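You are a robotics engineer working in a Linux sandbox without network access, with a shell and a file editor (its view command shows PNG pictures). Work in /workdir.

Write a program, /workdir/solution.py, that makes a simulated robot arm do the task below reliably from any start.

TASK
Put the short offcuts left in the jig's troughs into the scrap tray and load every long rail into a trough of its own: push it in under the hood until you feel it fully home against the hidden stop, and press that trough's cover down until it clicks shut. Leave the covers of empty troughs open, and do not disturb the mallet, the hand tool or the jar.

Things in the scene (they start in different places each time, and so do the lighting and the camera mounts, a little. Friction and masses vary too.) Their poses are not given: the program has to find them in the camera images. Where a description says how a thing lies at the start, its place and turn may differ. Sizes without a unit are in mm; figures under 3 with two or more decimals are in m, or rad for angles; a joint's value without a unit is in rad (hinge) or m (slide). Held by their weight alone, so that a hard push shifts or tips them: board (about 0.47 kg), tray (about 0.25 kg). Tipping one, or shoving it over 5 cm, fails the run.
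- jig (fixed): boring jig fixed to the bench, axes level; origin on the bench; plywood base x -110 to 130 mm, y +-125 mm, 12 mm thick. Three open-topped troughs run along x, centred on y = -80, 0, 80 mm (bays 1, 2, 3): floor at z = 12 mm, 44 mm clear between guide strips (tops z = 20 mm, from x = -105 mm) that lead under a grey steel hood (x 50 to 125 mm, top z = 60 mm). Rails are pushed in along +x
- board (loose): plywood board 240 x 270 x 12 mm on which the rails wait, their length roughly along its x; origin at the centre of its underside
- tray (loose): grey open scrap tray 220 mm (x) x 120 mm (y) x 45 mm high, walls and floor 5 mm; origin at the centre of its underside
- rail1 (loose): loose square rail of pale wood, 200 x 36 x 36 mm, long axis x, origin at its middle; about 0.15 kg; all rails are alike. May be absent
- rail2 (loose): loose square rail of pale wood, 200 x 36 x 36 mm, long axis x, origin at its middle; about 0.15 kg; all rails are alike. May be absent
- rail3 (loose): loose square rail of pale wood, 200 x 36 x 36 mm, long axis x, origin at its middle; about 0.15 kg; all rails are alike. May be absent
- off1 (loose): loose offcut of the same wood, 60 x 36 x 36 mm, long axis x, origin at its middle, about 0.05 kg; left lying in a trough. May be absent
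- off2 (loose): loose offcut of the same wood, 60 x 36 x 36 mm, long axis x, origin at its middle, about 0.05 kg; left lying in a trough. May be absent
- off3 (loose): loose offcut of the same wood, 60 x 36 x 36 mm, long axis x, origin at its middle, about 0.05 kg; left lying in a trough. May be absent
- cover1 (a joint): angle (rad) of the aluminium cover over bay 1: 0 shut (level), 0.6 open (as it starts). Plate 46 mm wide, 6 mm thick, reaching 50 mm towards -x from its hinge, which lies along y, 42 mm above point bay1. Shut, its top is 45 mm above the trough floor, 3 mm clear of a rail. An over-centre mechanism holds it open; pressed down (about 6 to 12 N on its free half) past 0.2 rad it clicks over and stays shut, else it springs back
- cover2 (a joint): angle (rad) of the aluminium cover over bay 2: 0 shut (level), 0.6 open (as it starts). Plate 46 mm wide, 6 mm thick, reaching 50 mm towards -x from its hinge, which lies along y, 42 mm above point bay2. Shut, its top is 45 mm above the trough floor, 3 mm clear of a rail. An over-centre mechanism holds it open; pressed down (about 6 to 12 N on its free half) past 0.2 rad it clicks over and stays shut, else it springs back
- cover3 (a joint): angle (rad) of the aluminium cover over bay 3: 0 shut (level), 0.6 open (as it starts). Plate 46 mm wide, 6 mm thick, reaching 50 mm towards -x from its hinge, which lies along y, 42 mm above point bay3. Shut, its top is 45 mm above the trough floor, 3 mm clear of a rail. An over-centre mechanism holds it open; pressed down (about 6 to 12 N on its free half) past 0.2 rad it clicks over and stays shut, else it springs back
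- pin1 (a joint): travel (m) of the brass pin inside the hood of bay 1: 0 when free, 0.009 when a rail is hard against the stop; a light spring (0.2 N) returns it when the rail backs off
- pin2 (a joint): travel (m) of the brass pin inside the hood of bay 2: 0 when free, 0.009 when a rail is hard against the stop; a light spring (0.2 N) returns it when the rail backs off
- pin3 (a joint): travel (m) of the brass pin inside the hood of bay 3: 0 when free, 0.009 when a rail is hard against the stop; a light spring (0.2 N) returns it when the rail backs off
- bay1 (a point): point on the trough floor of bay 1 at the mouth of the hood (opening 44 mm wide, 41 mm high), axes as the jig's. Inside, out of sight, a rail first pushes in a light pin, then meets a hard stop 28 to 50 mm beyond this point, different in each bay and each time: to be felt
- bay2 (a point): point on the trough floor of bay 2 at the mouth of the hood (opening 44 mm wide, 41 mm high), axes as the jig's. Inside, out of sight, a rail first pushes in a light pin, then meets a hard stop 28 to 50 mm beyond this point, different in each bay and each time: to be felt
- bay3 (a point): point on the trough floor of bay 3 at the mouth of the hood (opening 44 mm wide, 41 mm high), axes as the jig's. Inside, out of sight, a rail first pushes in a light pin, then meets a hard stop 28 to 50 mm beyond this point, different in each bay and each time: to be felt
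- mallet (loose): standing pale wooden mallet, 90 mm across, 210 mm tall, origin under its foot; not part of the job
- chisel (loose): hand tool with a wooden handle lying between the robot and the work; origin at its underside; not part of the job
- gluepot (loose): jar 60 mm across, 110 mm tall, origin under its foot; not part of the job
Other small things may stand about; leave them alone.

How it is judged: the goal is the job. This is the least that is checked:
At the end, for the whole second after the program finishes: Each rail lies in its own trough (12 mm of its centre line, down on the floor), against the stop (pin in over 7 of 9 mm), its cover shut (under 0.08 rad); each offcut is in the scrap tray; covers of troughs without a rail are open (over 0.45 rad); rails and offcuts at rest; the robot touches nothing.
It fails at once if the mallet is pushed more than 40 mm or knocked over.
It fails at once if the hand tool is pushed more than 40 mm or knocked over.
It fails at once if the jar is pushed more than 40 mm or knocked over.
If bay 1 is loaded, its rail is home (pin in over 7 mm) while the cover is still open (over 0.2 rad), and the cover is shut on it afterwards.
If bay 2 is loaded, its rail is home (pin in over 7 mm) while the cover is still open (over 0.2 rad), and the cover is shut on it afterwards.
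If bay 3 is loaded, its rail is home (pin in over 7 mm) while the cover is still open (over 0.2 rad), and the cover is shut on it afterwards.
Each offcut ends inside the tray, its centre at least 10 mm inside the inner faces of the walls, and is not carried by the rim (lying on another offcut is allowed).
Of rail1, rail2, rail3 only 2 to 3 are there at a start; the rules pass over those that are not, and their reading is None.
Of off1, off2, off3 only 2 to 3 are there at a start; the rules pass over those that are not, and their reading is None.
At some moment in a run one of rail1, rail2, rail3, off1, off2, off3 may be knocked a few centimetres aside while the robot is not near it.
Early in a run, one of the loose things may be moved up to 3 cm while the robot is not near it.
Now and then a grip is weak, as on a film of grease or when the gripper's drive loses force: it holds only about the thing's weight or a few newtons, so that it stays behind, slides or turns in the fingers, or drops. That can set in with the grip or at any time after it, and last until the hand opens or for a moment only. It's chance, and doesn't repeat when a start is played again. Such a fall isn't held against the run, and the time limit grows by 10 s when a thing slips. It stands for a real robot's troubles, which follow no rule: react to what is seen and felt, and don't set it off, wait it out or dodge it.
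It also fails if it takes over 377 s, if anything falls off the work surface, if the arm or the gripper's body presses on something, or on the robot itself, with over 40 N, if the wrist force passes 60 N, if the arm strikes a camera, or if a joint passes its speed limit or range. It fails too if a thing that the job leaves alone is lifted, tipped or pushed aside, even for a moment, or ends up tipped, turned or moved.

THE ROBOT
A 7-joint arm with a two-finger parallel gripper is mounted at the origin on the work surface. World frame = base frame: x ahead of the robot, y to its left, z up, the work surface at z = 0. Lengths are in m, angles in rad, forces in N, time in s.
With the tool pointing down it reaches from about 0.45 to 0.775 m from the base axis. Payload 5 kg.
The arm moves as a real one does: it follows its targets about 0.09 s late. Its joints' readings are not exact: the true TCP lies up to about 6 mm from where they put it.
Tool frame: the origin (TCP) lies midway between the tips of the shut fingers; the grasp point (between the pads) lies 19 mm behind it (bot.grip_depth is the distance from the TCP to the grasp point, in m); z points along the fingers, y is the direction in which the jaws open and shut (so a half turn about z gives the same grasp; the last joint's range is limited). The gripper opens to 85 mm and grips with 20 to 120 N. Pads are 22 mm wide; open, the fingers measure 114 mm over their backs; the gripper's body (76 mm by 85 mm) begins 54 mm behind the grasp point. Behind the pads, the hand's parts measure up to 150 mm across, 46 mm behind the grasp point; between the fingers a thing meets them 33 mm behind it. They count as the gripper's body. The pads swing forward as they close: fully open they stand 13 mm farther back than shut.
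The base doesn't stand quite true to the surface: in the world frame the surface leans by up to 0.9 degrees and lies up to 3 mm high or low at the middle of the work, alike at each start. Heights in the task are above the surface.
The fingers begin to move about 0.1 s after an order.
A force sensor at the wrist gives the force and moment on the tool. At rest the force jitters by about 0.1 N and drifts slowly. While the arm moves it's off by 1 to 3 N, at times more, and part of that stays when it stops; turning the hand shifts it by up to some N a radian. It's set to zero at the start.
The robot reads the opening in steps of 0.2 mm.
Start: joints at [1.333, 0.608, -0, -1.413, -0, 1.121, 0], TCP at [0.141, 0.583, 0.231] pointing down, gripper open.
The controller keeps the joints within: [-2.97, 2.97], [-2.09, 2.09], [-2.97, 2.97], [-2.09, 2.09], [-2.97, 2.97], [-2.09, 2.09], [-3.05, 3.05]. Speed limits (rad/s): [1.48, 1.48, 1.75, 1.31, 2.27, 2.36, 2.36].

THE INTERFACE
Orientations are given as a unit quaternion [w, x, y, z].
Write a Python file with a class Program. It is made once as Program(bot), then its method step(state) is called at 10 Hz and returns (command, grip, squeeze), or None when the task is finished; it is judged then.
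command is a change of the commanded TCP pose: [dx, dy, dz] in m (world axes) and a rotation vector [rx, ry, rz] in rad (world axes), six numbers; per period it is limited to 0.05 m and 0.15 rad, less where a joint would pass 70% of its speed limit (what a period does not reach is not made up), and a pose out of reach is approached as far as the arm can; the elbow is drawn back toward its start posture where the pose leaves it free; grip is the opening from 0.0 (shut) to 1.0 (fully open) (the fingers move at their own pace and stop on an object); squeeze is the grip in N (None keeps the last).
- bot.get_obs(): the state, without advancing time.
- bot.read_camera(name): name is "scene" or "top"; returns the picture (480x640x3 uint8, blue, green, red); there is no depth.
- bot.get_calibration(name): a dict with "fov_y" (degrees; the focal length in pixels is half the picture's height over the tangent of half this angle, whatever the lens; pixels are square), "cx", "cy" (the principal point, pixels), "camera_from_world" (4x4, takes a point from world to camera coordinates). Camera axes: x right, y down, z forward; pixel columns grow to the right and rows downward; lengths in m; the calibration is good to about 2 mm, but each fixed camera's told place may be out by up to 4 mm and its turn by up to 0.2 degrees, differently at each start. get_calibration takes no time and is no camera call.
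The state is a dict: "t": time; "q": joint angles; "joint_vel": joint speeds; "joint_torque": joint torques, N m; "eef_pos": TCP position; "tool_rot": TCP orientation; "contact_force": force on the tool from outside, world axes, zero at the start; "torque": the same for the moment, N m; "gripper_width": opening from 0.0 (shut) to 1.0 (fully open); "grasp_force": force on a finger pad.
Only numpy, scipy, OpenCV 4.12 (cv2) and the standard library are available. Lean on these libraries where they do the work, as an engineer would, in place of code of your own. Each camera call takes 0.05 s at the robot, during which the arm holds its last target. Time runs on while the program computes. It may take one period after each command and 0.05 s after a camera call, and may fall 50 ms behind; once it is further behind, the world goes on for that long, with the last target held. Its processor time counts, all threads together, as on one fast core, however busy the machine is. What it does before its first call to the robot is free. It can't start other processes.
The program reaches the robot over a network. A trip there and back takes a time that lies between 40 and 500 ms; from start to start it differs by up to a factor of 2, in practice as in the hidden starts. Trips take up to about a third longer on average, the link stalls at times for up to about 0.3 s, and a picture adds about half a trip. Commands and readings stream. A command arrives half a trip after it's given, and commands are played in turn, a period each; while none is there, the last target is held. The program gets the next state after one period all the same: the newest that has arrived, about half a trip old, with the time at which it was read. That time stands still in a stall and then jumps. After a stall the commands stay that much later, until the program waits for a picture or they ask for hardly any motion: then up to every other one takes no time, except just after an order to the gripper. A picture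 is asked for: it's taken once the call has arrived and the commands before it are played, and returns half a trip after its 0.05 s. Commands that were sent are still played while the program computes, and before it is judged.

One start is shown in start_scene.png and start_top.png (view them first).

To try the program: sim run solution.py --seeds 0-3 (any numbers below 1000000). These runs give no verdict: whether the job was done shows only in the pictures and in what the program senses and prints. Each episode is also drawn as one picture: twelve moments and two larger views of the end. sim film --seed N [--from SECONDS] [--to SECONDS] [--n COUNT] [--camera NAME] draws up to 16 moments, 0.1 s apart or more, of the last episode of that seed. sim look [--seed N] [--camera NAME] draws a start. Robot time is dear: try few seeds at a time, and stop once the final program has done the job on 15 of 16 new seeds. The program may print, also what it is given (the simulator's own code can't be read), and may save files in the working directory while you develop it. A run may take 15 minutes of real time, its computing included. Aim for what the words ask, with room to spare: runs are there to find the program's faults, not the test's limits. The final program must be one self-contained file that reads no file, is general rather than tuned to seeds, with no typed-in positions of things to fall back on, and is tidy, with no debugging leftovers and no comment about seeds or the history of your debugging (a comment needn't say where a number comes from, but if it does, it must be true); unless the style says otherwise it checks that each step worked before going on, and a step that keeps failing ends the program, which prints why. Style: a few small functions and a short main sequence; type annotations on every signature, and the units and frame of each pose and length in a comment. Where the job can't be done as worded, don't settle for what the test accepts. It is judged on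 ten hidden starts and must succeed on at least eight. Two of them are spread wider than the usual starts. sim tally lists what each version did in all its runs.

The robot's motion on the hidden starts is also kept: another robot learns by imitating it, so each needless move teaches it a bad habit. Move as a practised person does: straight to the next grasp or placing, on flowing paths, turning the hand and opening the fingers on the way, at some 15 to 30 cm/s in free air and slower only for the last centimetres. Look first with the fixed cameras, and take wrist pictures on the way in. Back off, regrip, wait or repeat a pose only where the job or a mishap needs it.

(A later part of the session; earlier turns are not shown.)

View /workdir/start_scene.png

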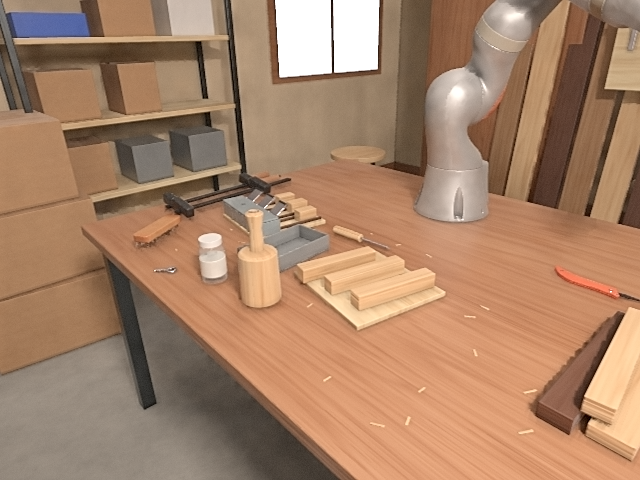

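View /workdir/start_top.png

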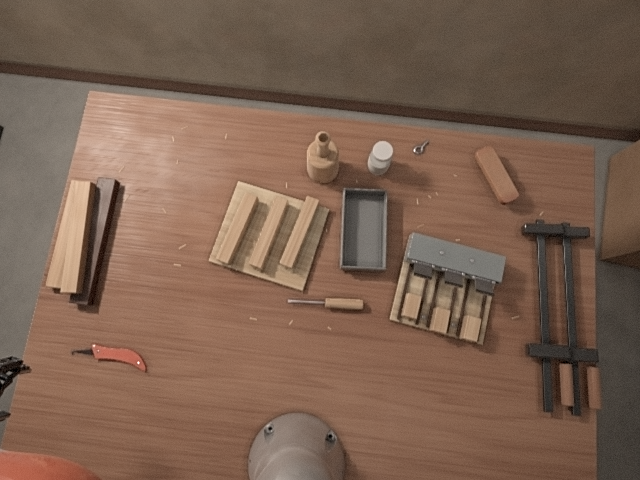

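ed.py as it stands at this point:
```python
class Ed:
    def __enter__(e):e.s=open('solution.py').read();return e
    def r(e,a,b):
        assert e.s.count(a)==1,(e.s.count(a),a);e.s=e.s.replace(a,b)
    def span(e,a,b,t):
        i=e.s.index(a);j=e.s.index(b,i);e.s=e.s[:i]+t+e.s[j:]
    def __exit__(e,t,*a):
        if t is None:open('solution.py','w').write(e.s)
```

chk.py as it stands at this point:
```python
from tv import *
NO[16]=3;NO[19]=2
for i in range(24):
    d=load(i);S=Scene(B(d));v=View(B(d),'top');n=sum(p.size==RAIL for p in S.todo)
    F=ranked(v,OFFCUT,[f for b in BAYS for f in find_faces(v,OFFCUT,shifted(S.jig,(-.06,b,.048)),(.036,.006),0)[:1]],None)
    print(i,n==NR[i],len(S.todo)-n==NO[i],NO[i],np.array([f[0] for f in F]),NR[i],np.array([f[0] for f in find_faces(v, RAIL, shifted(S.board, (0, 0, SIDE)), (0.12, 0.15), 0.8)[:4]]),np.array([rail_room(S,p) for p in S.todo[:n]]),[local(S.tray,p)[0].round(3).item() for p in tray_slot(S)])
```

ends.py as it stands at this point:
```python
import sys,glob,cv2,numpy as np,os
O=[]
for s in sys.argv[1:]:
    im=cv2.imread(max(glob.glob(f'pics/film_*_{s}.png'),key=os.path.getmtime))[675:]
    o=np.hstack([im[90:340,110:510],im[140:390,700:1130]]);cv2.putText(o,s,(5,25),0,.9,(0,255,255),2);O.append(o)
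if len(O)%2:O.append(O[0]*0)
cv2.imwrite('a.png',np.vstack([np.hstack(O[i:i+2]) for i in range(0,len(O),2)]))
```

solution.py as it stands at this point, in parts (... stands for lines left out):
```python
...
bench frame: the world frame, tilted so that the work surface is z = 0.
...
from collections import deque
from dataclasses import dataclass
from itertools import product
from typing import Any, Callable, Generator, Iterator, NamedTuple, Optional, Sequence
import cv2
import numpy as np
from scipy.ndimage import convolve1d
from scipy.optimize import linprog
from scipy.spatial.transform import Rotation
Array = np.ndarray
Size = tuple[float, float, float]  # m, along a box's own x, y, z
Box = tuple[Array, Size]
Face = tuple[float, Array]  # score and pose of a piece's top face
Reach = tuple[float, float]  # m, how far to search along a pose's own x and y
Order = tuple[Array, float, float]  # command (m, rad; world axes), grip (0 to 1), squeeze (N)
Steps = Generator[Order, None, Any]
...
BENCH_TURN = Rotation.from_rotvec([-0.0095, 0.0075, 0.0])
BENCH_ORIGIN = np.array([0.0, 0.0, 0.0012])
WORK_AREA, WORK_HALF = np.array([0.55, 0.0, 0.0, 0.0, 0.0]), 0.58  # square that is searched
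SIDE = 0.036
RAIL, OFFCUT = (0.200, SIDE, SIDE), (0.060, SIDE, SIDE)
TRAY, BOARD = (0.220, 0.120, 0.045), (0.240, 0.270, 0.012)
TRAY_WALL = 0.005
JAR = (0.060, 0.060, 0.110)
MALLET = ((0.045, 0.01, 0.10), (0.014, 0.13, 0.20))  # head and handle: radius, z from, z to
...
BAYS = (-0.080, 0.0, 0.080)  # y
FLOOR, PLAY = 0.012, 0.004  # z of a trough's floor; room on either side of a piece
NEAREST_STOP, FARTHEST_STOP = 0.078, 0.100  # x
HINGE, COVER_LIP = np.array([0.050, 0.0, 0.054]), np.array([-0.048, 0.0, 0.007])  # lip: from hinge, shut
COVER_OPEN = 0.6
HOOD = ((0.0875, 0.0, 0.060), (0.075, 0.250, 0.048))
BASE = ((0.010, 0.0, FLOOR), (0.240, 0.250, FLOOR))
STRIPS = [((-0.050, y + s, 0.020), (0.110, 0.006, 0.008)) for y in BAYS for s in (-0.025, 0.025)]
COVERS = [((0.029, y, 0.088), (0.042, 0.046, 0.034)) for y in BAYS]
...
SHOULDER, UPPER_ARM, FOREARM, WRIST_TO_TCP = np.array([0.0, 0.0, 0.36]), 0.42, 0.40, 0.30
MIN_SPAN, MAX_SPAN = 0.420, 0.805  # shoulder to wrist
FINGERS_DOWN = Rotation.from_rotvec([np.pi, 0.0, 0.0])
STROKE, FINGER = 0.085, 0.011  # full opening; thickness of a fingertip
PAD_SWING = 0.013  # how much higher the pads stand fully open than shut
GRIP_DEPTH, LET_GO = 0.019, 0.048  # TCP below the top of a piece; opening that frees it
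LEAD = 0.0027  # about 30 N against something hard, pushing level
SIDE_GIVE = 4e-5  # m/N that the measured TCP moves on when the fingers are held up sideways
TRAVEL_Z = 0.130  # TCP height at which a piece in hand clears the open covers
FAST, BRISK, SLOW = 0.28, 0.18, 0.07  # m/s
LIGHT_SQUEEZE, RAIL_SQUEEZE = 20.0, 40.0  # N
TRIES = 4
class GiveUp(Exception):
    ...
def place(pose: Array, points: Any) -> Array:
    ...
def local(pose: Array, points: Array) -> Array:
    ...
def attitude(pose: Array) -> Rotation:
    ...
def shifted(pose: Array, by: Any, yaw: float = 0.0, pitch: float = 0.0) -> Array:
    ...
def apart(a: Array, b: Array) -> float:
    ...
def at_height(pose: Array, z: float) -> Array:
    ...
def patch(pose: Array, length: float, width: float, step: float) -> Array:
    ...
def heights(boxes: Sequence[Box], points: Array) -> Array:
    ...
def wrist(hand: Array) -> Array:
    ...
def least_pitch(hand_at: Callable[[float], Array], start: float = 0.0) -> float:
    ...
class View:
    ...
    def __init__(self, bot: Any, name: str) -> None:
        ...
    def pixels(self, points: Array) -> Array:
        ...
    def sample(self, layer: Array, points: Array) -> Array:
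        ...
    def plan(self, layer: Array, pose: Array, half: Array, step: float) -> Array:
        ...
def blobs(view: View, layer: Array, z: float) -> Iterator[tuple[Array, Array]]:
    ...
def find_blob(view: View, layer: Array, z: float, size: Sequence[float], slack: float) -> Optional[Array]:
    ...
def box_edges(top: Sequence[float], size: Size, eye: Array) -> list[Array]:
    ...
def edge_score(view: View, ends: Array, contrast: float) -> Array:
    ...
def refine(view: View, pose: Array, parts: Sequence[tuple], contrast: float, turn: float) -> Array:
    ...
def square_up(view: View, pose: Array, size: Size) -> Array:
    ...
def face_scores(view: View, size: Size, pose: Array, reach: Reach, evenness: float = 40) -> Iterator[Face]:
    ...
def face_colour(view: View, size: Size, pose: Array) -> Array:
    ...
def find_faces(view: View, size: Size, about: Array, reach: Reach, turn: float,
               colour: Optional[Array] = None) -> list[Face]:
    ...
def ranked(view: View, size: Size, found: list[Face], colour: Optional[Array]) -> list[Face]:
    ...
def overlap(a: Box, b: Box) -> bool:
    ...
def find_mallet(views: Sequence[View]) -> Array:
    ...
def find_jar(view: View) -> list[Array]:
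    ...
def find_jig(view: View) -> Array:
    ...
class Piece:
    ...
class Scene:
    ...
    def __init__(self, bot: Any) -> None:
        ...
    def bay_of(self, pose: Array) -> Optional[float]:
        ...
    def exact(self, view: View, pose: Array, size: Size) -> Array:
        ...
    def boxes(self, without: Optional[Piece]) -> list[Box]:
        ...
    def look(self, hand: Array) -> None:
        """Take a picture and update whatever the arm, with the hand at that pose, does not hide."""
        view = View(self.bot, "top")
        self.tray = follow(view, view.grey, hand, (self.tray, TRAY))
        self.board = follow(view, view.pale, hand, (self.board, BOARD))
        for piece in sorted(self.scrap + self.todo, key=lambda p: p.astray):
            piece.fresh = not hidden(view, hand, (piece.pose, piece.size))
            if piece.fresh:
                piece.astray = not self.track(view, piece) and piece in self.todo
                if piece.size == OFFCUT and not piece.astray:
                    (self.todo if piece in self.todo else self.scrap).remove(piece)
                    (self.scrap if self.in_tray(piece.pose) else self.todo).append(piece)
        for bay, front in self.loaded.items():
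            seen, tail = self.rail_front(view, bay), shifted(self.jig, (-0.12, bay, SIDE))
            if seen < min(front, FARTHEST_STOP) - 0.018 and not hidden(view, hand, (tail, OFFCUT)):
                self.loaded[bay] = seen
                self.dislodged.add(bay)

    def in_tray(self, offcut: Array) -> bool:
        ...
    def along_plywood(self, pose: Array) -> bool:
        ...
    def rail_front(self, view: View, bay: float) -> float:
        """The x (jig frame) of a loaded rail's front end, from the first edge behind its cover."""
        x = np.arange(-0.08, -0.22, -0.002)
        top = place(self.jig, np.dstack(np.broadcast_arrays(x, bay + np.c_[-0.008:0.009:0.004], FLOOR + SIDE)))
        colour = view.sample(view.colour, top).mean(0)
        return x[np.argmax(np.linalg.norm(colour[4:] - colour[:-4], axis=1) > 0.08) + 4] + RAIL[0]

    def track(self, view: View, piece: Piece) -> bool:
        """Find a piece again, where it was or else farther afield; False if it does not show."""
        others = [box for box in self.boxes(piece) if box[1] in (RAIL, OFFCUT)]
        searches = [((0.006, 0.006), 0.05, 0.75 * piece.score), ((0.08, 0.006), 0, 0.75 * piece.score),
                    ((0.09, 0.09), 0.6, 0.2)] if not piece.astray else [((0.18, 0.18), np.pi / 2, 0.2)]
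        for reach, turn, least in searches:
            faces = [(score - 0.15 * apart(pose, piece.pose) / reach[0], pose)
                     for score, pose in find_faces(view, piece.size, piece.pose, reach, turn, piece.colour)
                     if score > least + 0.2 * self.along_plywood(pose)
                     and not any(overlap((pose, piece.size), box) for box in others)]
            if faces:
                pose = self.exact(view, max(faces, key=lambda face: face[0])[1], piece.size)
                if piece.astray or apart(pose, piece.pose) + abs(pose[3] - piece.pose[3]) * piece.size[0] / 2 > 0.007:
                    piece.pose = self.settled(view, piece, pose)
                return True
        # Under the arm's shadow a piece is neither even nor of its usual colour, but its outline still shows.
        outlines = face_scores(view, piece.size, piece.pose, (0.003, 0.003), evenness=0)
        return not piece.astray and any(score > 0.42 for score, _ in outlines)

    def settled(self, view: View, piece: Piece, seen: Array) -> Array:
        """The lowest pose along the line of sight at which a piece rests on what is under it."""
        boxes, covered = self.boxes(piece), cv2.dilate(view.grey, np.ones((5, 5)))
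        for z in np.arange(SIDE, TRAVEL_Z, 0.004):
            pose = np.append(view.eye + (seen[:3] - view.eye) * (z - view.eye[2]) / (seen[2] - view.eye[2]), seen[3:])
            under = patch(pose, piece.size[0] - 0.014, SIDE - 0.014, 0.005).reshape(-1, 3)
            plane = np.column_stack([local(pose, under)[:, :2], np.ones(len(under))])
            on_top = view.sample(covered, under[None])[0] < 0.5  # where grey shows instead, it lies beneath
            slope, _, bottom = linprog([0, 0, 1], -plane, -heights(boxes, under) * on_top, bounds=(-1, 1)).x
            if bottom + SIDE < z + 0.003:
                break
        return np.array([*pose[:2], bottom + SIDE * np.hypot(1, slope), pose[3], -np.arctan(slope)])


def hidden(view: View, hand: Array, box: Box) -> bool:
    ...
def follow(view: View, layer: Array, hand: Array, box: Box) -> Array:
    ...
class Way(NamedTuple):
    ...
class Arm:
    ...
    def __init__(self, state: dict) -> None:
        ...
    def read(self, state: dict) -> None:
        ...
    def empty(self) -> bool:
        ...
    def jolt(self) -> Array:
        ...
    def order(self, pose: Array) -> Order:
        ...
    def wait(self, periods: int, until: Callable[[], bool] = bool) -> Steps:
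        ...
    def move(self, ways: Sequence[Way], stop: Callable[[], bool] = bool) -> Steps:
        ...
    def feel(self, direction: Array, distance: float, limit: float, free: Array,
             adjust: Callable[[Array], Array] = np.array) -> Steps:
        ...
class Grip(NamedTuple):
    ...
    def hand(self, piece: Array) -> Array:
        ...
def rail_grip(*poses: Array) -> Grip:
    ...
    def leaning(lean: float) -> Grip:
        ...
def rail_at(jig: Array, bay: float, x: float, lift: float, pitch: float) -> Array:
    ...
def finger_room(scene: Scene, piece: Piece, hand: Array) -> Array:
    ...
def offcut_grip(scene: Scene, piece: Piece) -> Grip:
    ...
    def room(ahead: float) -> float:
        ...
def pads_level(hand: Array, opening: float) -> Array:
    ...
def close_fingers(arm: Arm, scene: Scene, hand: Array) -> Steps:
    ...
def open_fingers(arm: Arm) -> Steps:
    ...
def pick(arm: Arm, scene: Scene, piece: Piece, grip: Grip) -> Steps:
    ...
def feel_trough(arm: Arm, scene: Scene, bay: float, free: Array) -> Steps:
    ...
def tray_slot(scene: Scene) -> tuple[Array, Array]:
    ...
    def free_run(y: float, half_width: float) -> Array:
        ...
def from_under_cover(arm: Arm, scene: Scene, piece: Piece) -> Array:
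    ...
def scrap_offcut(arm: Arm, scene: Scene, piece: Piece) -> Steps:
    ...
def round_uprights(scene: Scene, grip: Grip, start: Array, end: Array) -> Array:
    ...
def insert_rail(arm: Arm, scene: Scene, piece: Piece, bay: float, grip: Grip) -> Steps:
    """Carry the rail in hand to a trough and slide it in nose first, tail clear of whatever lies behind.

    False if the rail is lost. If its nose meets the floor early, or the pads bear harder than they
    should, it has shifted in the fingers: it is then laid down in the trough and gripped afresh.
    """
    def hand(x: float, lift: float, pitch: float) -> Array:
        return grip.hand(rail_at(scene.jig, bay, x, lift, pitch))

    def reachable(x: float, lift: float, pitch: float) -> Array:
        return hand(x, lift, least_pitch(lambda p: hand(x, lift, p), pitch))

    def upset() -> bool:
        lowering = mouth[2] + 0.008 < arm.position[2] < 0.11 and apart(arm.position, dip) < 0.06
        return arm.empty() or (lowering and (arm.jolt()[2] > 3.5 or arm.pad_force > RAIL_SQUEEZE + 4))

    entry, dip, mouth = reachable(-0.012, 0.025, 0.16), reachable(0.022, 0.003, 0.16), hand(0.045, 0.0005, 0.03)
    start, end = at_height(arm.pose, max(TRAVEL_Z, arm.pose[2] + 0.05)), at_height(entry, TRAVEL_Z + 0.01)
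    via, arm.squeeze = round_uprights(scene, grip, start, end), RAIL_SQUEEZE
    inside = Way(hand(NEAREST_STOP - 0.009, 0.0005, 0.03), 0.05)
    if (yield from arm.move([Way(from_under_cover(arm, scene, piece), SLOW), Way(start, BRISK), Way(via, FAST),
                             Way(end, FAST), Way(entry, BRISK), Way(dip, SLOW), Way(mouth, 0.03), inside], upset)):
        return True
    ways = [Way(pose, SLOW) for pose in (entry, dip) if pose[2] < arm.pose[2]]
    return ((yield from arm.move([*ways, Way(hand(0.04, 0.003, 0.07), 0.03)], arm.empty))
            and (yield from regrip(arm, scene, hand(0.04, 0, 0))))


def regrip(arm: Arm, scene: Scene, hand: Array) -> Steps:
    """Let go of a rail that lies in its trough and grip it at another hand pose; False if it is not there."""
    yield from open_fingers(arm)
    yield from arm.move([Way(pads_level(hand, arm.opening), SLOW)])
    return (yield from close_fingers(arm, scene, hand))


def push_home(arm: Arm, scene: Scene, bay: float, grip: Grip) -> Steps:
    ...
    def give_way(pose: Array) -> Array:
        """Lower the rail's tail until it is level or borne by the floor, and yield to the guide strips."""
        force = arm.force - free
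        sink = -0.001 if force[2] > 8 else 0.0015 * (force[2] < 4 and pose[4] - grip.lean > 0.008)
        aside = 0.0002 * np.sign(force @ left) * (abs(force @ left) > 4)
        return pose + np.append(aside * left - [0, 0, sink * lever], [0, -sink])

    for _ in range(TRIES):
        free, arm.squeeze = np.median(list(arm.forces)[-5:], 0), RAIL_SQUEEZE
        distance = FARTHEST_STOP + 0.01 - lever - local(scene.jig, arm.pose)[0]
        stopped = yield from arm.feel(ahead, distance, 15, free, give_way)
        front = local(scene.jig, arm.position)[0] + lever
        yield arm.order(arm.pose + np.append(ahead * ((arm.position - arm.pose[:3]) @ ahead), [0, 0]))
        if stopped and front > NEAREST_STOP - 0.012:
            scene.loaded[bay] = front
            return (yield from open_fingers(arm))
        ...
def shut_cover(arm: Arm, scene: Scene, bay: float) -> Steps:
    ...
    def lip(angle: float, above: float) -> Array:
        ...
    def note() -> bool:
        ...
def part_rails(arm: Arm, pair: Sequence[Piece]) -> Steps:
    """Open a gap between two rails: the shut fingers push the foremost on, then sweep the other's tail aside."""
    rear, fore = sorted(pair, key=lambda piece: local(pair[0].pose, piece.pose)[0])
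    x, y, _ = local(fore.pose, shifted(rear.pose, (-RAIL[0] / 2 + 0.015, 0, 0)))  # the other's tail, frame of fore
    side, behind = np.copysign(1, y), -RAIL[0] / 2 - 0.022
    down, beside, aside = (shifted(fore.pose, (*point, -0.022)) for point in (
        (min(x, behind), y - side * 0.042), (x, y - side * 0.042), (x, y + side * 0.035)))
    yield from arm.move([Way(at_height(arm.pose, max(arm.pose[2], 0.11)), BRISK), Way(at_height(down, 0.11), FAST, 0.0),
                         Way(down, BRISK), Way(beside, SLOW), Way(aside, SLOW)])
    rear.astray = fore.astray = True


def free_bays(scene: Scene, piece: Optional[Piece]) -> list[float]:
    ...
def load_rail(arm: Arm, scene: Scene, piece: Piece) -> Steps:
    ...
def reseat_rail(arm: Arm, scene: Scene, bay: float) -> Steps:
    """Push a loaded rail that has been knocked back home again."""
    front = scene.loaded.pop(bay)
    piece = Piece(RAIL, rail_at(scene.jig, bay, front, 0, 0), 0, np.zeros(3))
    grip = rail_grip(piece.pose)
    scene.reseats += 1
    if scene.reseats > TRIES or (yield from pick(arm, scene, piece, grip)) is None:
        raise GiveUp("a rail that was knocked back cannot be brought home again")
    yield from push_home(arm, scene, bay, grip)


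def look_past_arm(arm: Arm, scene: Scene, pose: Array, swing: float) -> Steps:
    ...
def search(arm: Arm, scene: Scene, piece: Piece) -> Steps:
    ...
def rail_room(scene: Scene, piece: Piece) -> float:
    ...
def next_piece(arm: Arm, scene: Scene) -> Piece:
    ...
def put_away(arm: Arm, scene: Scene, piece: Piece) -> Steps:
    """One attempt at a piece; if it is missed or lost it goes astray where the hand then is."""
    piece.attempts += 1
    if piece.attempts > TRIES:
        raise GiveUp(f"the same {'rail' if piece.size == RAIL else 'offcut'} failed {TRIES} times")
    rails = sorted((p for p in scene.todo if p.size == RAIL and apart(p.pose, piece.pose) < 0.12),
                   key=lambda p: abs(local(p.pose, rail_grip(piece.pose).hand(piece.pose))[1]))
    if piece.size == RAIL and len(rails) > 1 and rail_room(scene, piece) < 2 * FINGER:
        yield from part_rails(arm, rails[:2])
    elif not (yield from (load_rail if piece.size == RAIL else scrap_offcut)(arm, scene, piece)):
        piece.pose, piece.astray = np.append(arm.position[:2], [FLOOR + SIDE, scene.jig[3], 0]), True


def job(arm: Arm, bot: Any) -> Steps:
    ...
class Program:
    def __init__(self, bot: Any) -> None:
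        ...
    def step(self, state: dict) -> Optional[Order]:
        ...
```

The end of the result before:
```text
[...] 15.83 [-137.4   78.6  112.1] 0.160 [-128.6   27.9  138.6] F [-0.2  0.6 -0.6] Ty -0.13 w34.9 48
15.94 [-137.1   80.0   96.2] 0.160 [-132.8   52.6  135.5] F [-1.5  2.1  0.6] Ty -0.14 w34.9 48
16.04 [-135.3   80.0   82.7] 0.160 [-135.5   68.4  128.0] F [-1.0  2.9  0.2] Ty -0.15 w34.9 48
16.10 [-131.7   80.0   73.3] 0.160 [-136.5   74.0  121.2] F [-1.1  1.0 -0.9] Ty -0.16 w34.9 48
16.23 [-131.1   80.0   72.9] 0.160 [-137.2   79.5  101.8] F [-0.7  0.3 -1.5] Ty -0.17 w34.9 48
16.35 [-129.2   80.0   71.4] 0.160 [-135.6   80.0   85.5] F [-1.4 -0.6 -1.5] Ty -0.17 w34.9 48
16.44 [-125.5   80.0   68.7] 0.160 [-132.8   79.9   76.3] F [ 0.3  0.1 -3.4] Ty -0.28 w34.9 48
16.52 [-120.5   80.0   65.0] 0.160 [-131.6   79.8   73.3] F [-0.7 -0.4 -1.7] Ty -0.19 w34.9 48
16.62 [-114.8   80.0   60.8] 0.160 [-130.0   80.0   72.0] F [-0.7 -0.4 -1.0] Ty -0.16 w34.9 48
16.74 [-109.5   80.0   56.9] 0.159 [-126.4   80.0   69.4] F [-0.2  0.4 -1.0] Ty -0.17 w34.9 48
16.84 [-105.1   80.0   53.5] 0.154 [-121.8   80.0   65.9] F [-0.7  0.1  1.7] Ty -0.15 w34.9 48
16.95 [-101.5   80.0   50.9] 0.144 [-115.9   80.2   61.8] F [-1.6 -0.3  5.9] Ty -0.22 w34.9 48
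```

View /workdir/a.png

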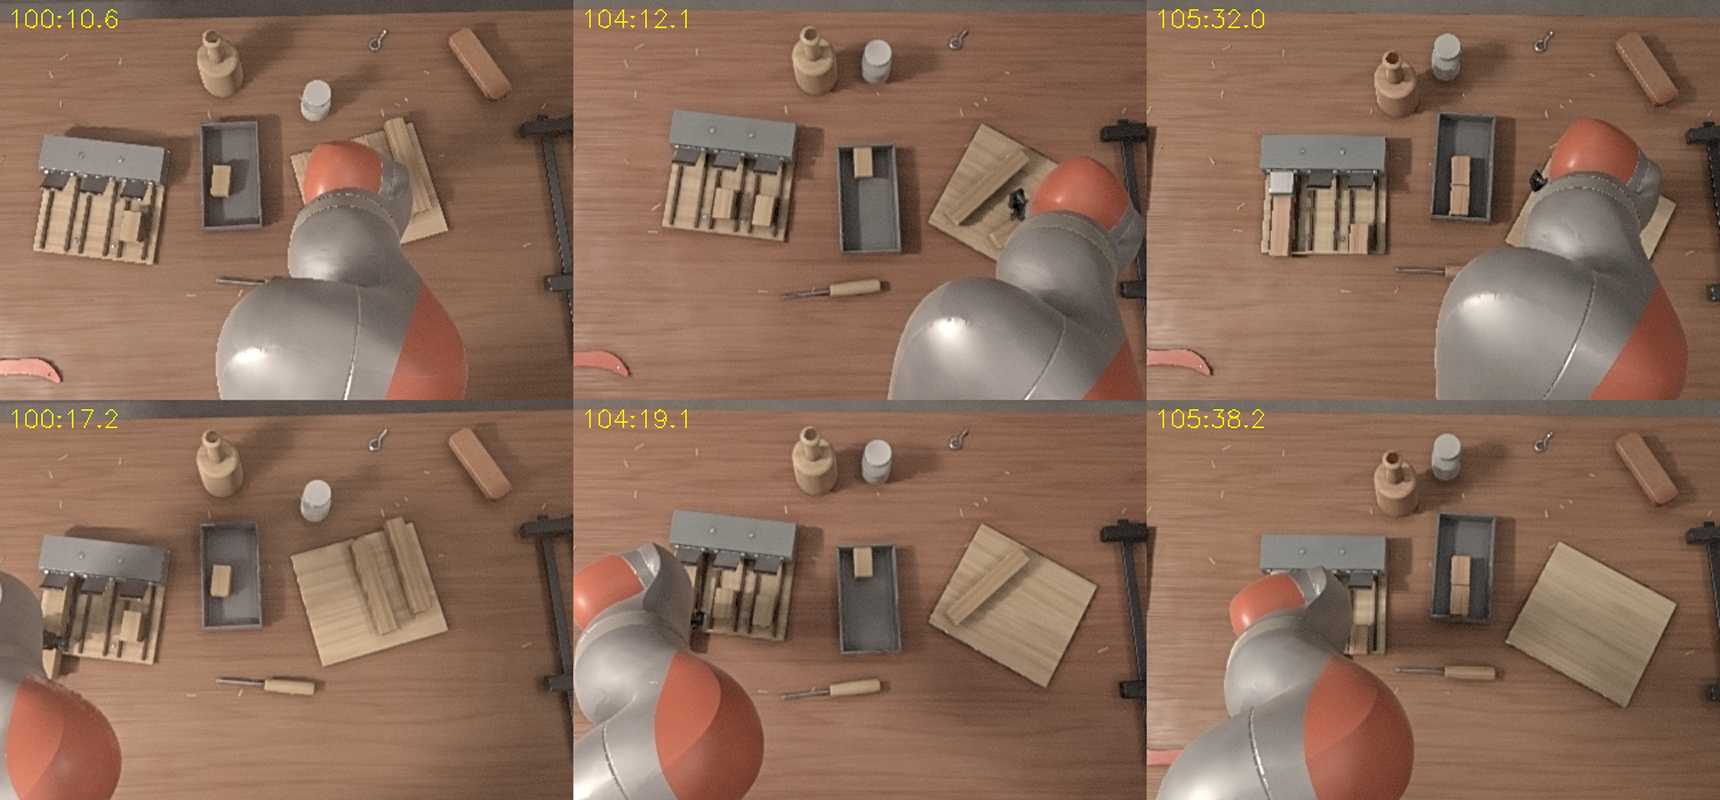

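```bash
cd /workdir; python3 - <<'E'
from ed import Ed
with Ed() as e:
    e.span("        # Under the arm's shadow","    def settled","        return in_place\n\n")
    e.r('''    def track(self, view: View, piece: Piece) -> bool:
        """Find a piece again, where it was or else farther afield; False if it does not show."""
''','''    def track(self, view: View, piece: Piece, hand: Array) -> bool:
        """Find a piece again, where it was or else farther afield; False if it does not show."""
        # In the arm's shadow a piece is neither even nor of its usual colour, but its outline still shows.
        outlines = face_scores(view, piece.size, piece.pose, (0.003, 0.003), evenness=0)
        in_place = not piece.astray and any(score > 0.42 for score, _ in outlines)
        if in_place and apart(hand, piece.pose) < 0.18:
            return True
''')
    e.r("self.track(view, piece)","self.track(view, piece, hand)")
    e.r("NEAREST_STOP - 0.012:","NEAREST_STOP - 0.014:");e.r("NEAREST_STOP - 0.009","NEAREST_STOP - 0.011")
    e.r("    yield from open_fingers(arm)\n    yield from arm.move([Way(pads","    print(\"A rail has shifted in the fingers or caught: gripping it afresh.\")\n    yield from open_fingers(arm)\n    yield from arm.move([Way(pads")
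    e.r("        piece.pose, piece.astray = np.append(arm","        print(f\"Missed or lost the {name}: looking for it.\")\n        piece.pose, piece.astray = np.append(arm")
    e.r("""{'rail' if piece.size == RAIL else 'offcut'}""","{name}");e.r("    piece.attempts += 1\n","    name = \"rail\" if piece.size == RAIL else \"offcut\"\n    piece.attempts += 1\n")
    e.r("    front = scene.loaded.pop(bay)\n","    print(\"A loaded rail was knocked back: pushing it home again.\")\n    front = scene.loaded.pop(bay)\n")
    e.r("    rear, fore = sorted(","    print(\"Two rails lie too close together: parting them.\")\n    rear, fore = sorted(")
E
python3 chk.py | grep -c "True True"; awk 'length>120' solution.py; sim run solution.py --seeds 200-215 | grep -v "drawn\|printed" | sed 's/(forces.*limit)//'; python3 ends.py $(seq 200 207); cp a.png b.png; python3 ends.py $(seq 208 215); sim tally | tail -3
```

View /workdir/b.png

View /workdir/a.png

```text
24
seed 200: ran (59.94 s, 0.29 s of it while the program computed)
  peaks : {'wrist_N': 30.57, 'joint_speed': 0.56}
    Done: 3 offcuts in the tray, 2 rails home under shut covers.
seed 201: ran (68.54 s, 0.42 s of it while the program computed)
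  peaks : {'wrist_N': 32.91, 'joint_speed': 0.54}
    Done: 2 offcuts in the tray, 3 rails home under shut covers.
seed 202: ran (53.48 s, 0.18 s of it while the program computed)
  peaks : {'wrist_N': 25.8, 'joint_speed': 0.61}
    Done: 2 offcuts in the tray, 2 rails home under shut covers.
seed 203: ran (55.01 s, 0.17 s of it while the program computed)
  peaks : {'wrist_N': 30.13, 'joint_speed': 0.57}
    Done: 2 offcuts in the tray, 2 rails home under shut covers.
seed 204: ran (59.32 s, 0.29 s of it while the program computed)
  peaks : {'wrist_N': 29.11, 'joint_speed': 0.6}
    Done: 3 offcuts in the tray, 2 rails home under shut covers.
seed 205: ran (57.7 s, 0.46 s of it while the program computed)
  peaks : {'wrist_N': 25.44, 'joint_speed': 0.61}
    Missed or lost the rail: looking for it.
    Done: 2 offcuts in the tray, 2 rails home under shut covers.
seed 206: stopped at 63.64 s: the force at the wrist passed 60 N (63.64 s, 0.58 s of it while the program computed)
  peaks : {'wrist_N': 72.71, 'joint_speed': 0.61}
    A rail has shifted in the fingers or caught: gripping it afresh.
seed 207: ran (52.84 s, 0.29 s of it while the program computed)
  peaks : {'wrist_N': 25.73, 'joint_speed': 0.53}
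    Done: 2 offcuts in the tray, 2 rails home under shut covers.
seed 208: ran (60.83 s, 0.15 s of it while the program computed)
  peaks : {'wrist_N': 38.56, 'joint_speed': 0.54}
    A loaded rail was knocked back: pushing it home again.
    Done: 2 offcuts in the tray, 2 rails home under shut covers.
seed 209: ran (72.84 s, 0.23 s of it while the program computed)
  peaks : {'wrist_N': 24.86, 'joint_speed': 0.61}
    Done: 3 offcuts in the tray, 3 rails home under shut covers.
seed 210: ran (75.79 s, 0.26 s of it while the program computed)
  peaks : {'wrist_N': 38.51, 'joint_speed': 0.58}
    Done: 2 offcuts in the tray, 3 rails home under shut covers.
seed 211: ran (74.25 s, 0.37 s of it while the program computed)
  peaks : {'wrist_N': 27.14, 'joint_speed': 0.53}
    Done: 3 offcuts in the tray, 3 rails home under shut covers.
seed 212: ran (68.05 s, 0.21 s of it while the program computed)
  peaks : {'wrist_N': 27.52, 'joint_speed': 0.61}
    Done: 2 offcuts in the tray, 3 rails home under shut covers.
seed 213: ran (58.91 s, 0.23 s of it while the program computed)
  peaks : {'wrist_N': 25.83, 'joint_speed': 0.58}
    Done: 3 offcuts in the tray, 2 rails home under shut covers.
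seed 214: ran (62.68 s, 0.2 s of it while the program computed)
  peaks : {'wrist_N': 27.17, 'joint_speed': 0.6}
    Done: 3 offcuts in the tray, 2 rails home under shut covers.
seed 215: ran (58.51 s, 0.23 s of it while the program computed)
  peaks : {'wrist_N': 25.74, 'joint_speed': 0.57}
    Done: 3 offcuts in the tray, 2 rails home under shut covers.
16 run
version 11, devsol.py: 2 runs, on seeds 1-2; peak wrist force 4 N, highest fall 0 mm, largest shift of a thing to be left alone 0 mm
version 12, devsol.py: 8 runs, on seeds 100-107; peak wrist force 43 N, highest fall 3 mm, largest shift of a thing to be left alone 0 mm
version 13, solution.py as it stands: 16 runs, on seeds 200-215; peak wrist force 73 N, highest fall 3 mm, largest shift of a thing to be left alone 46 mm
```

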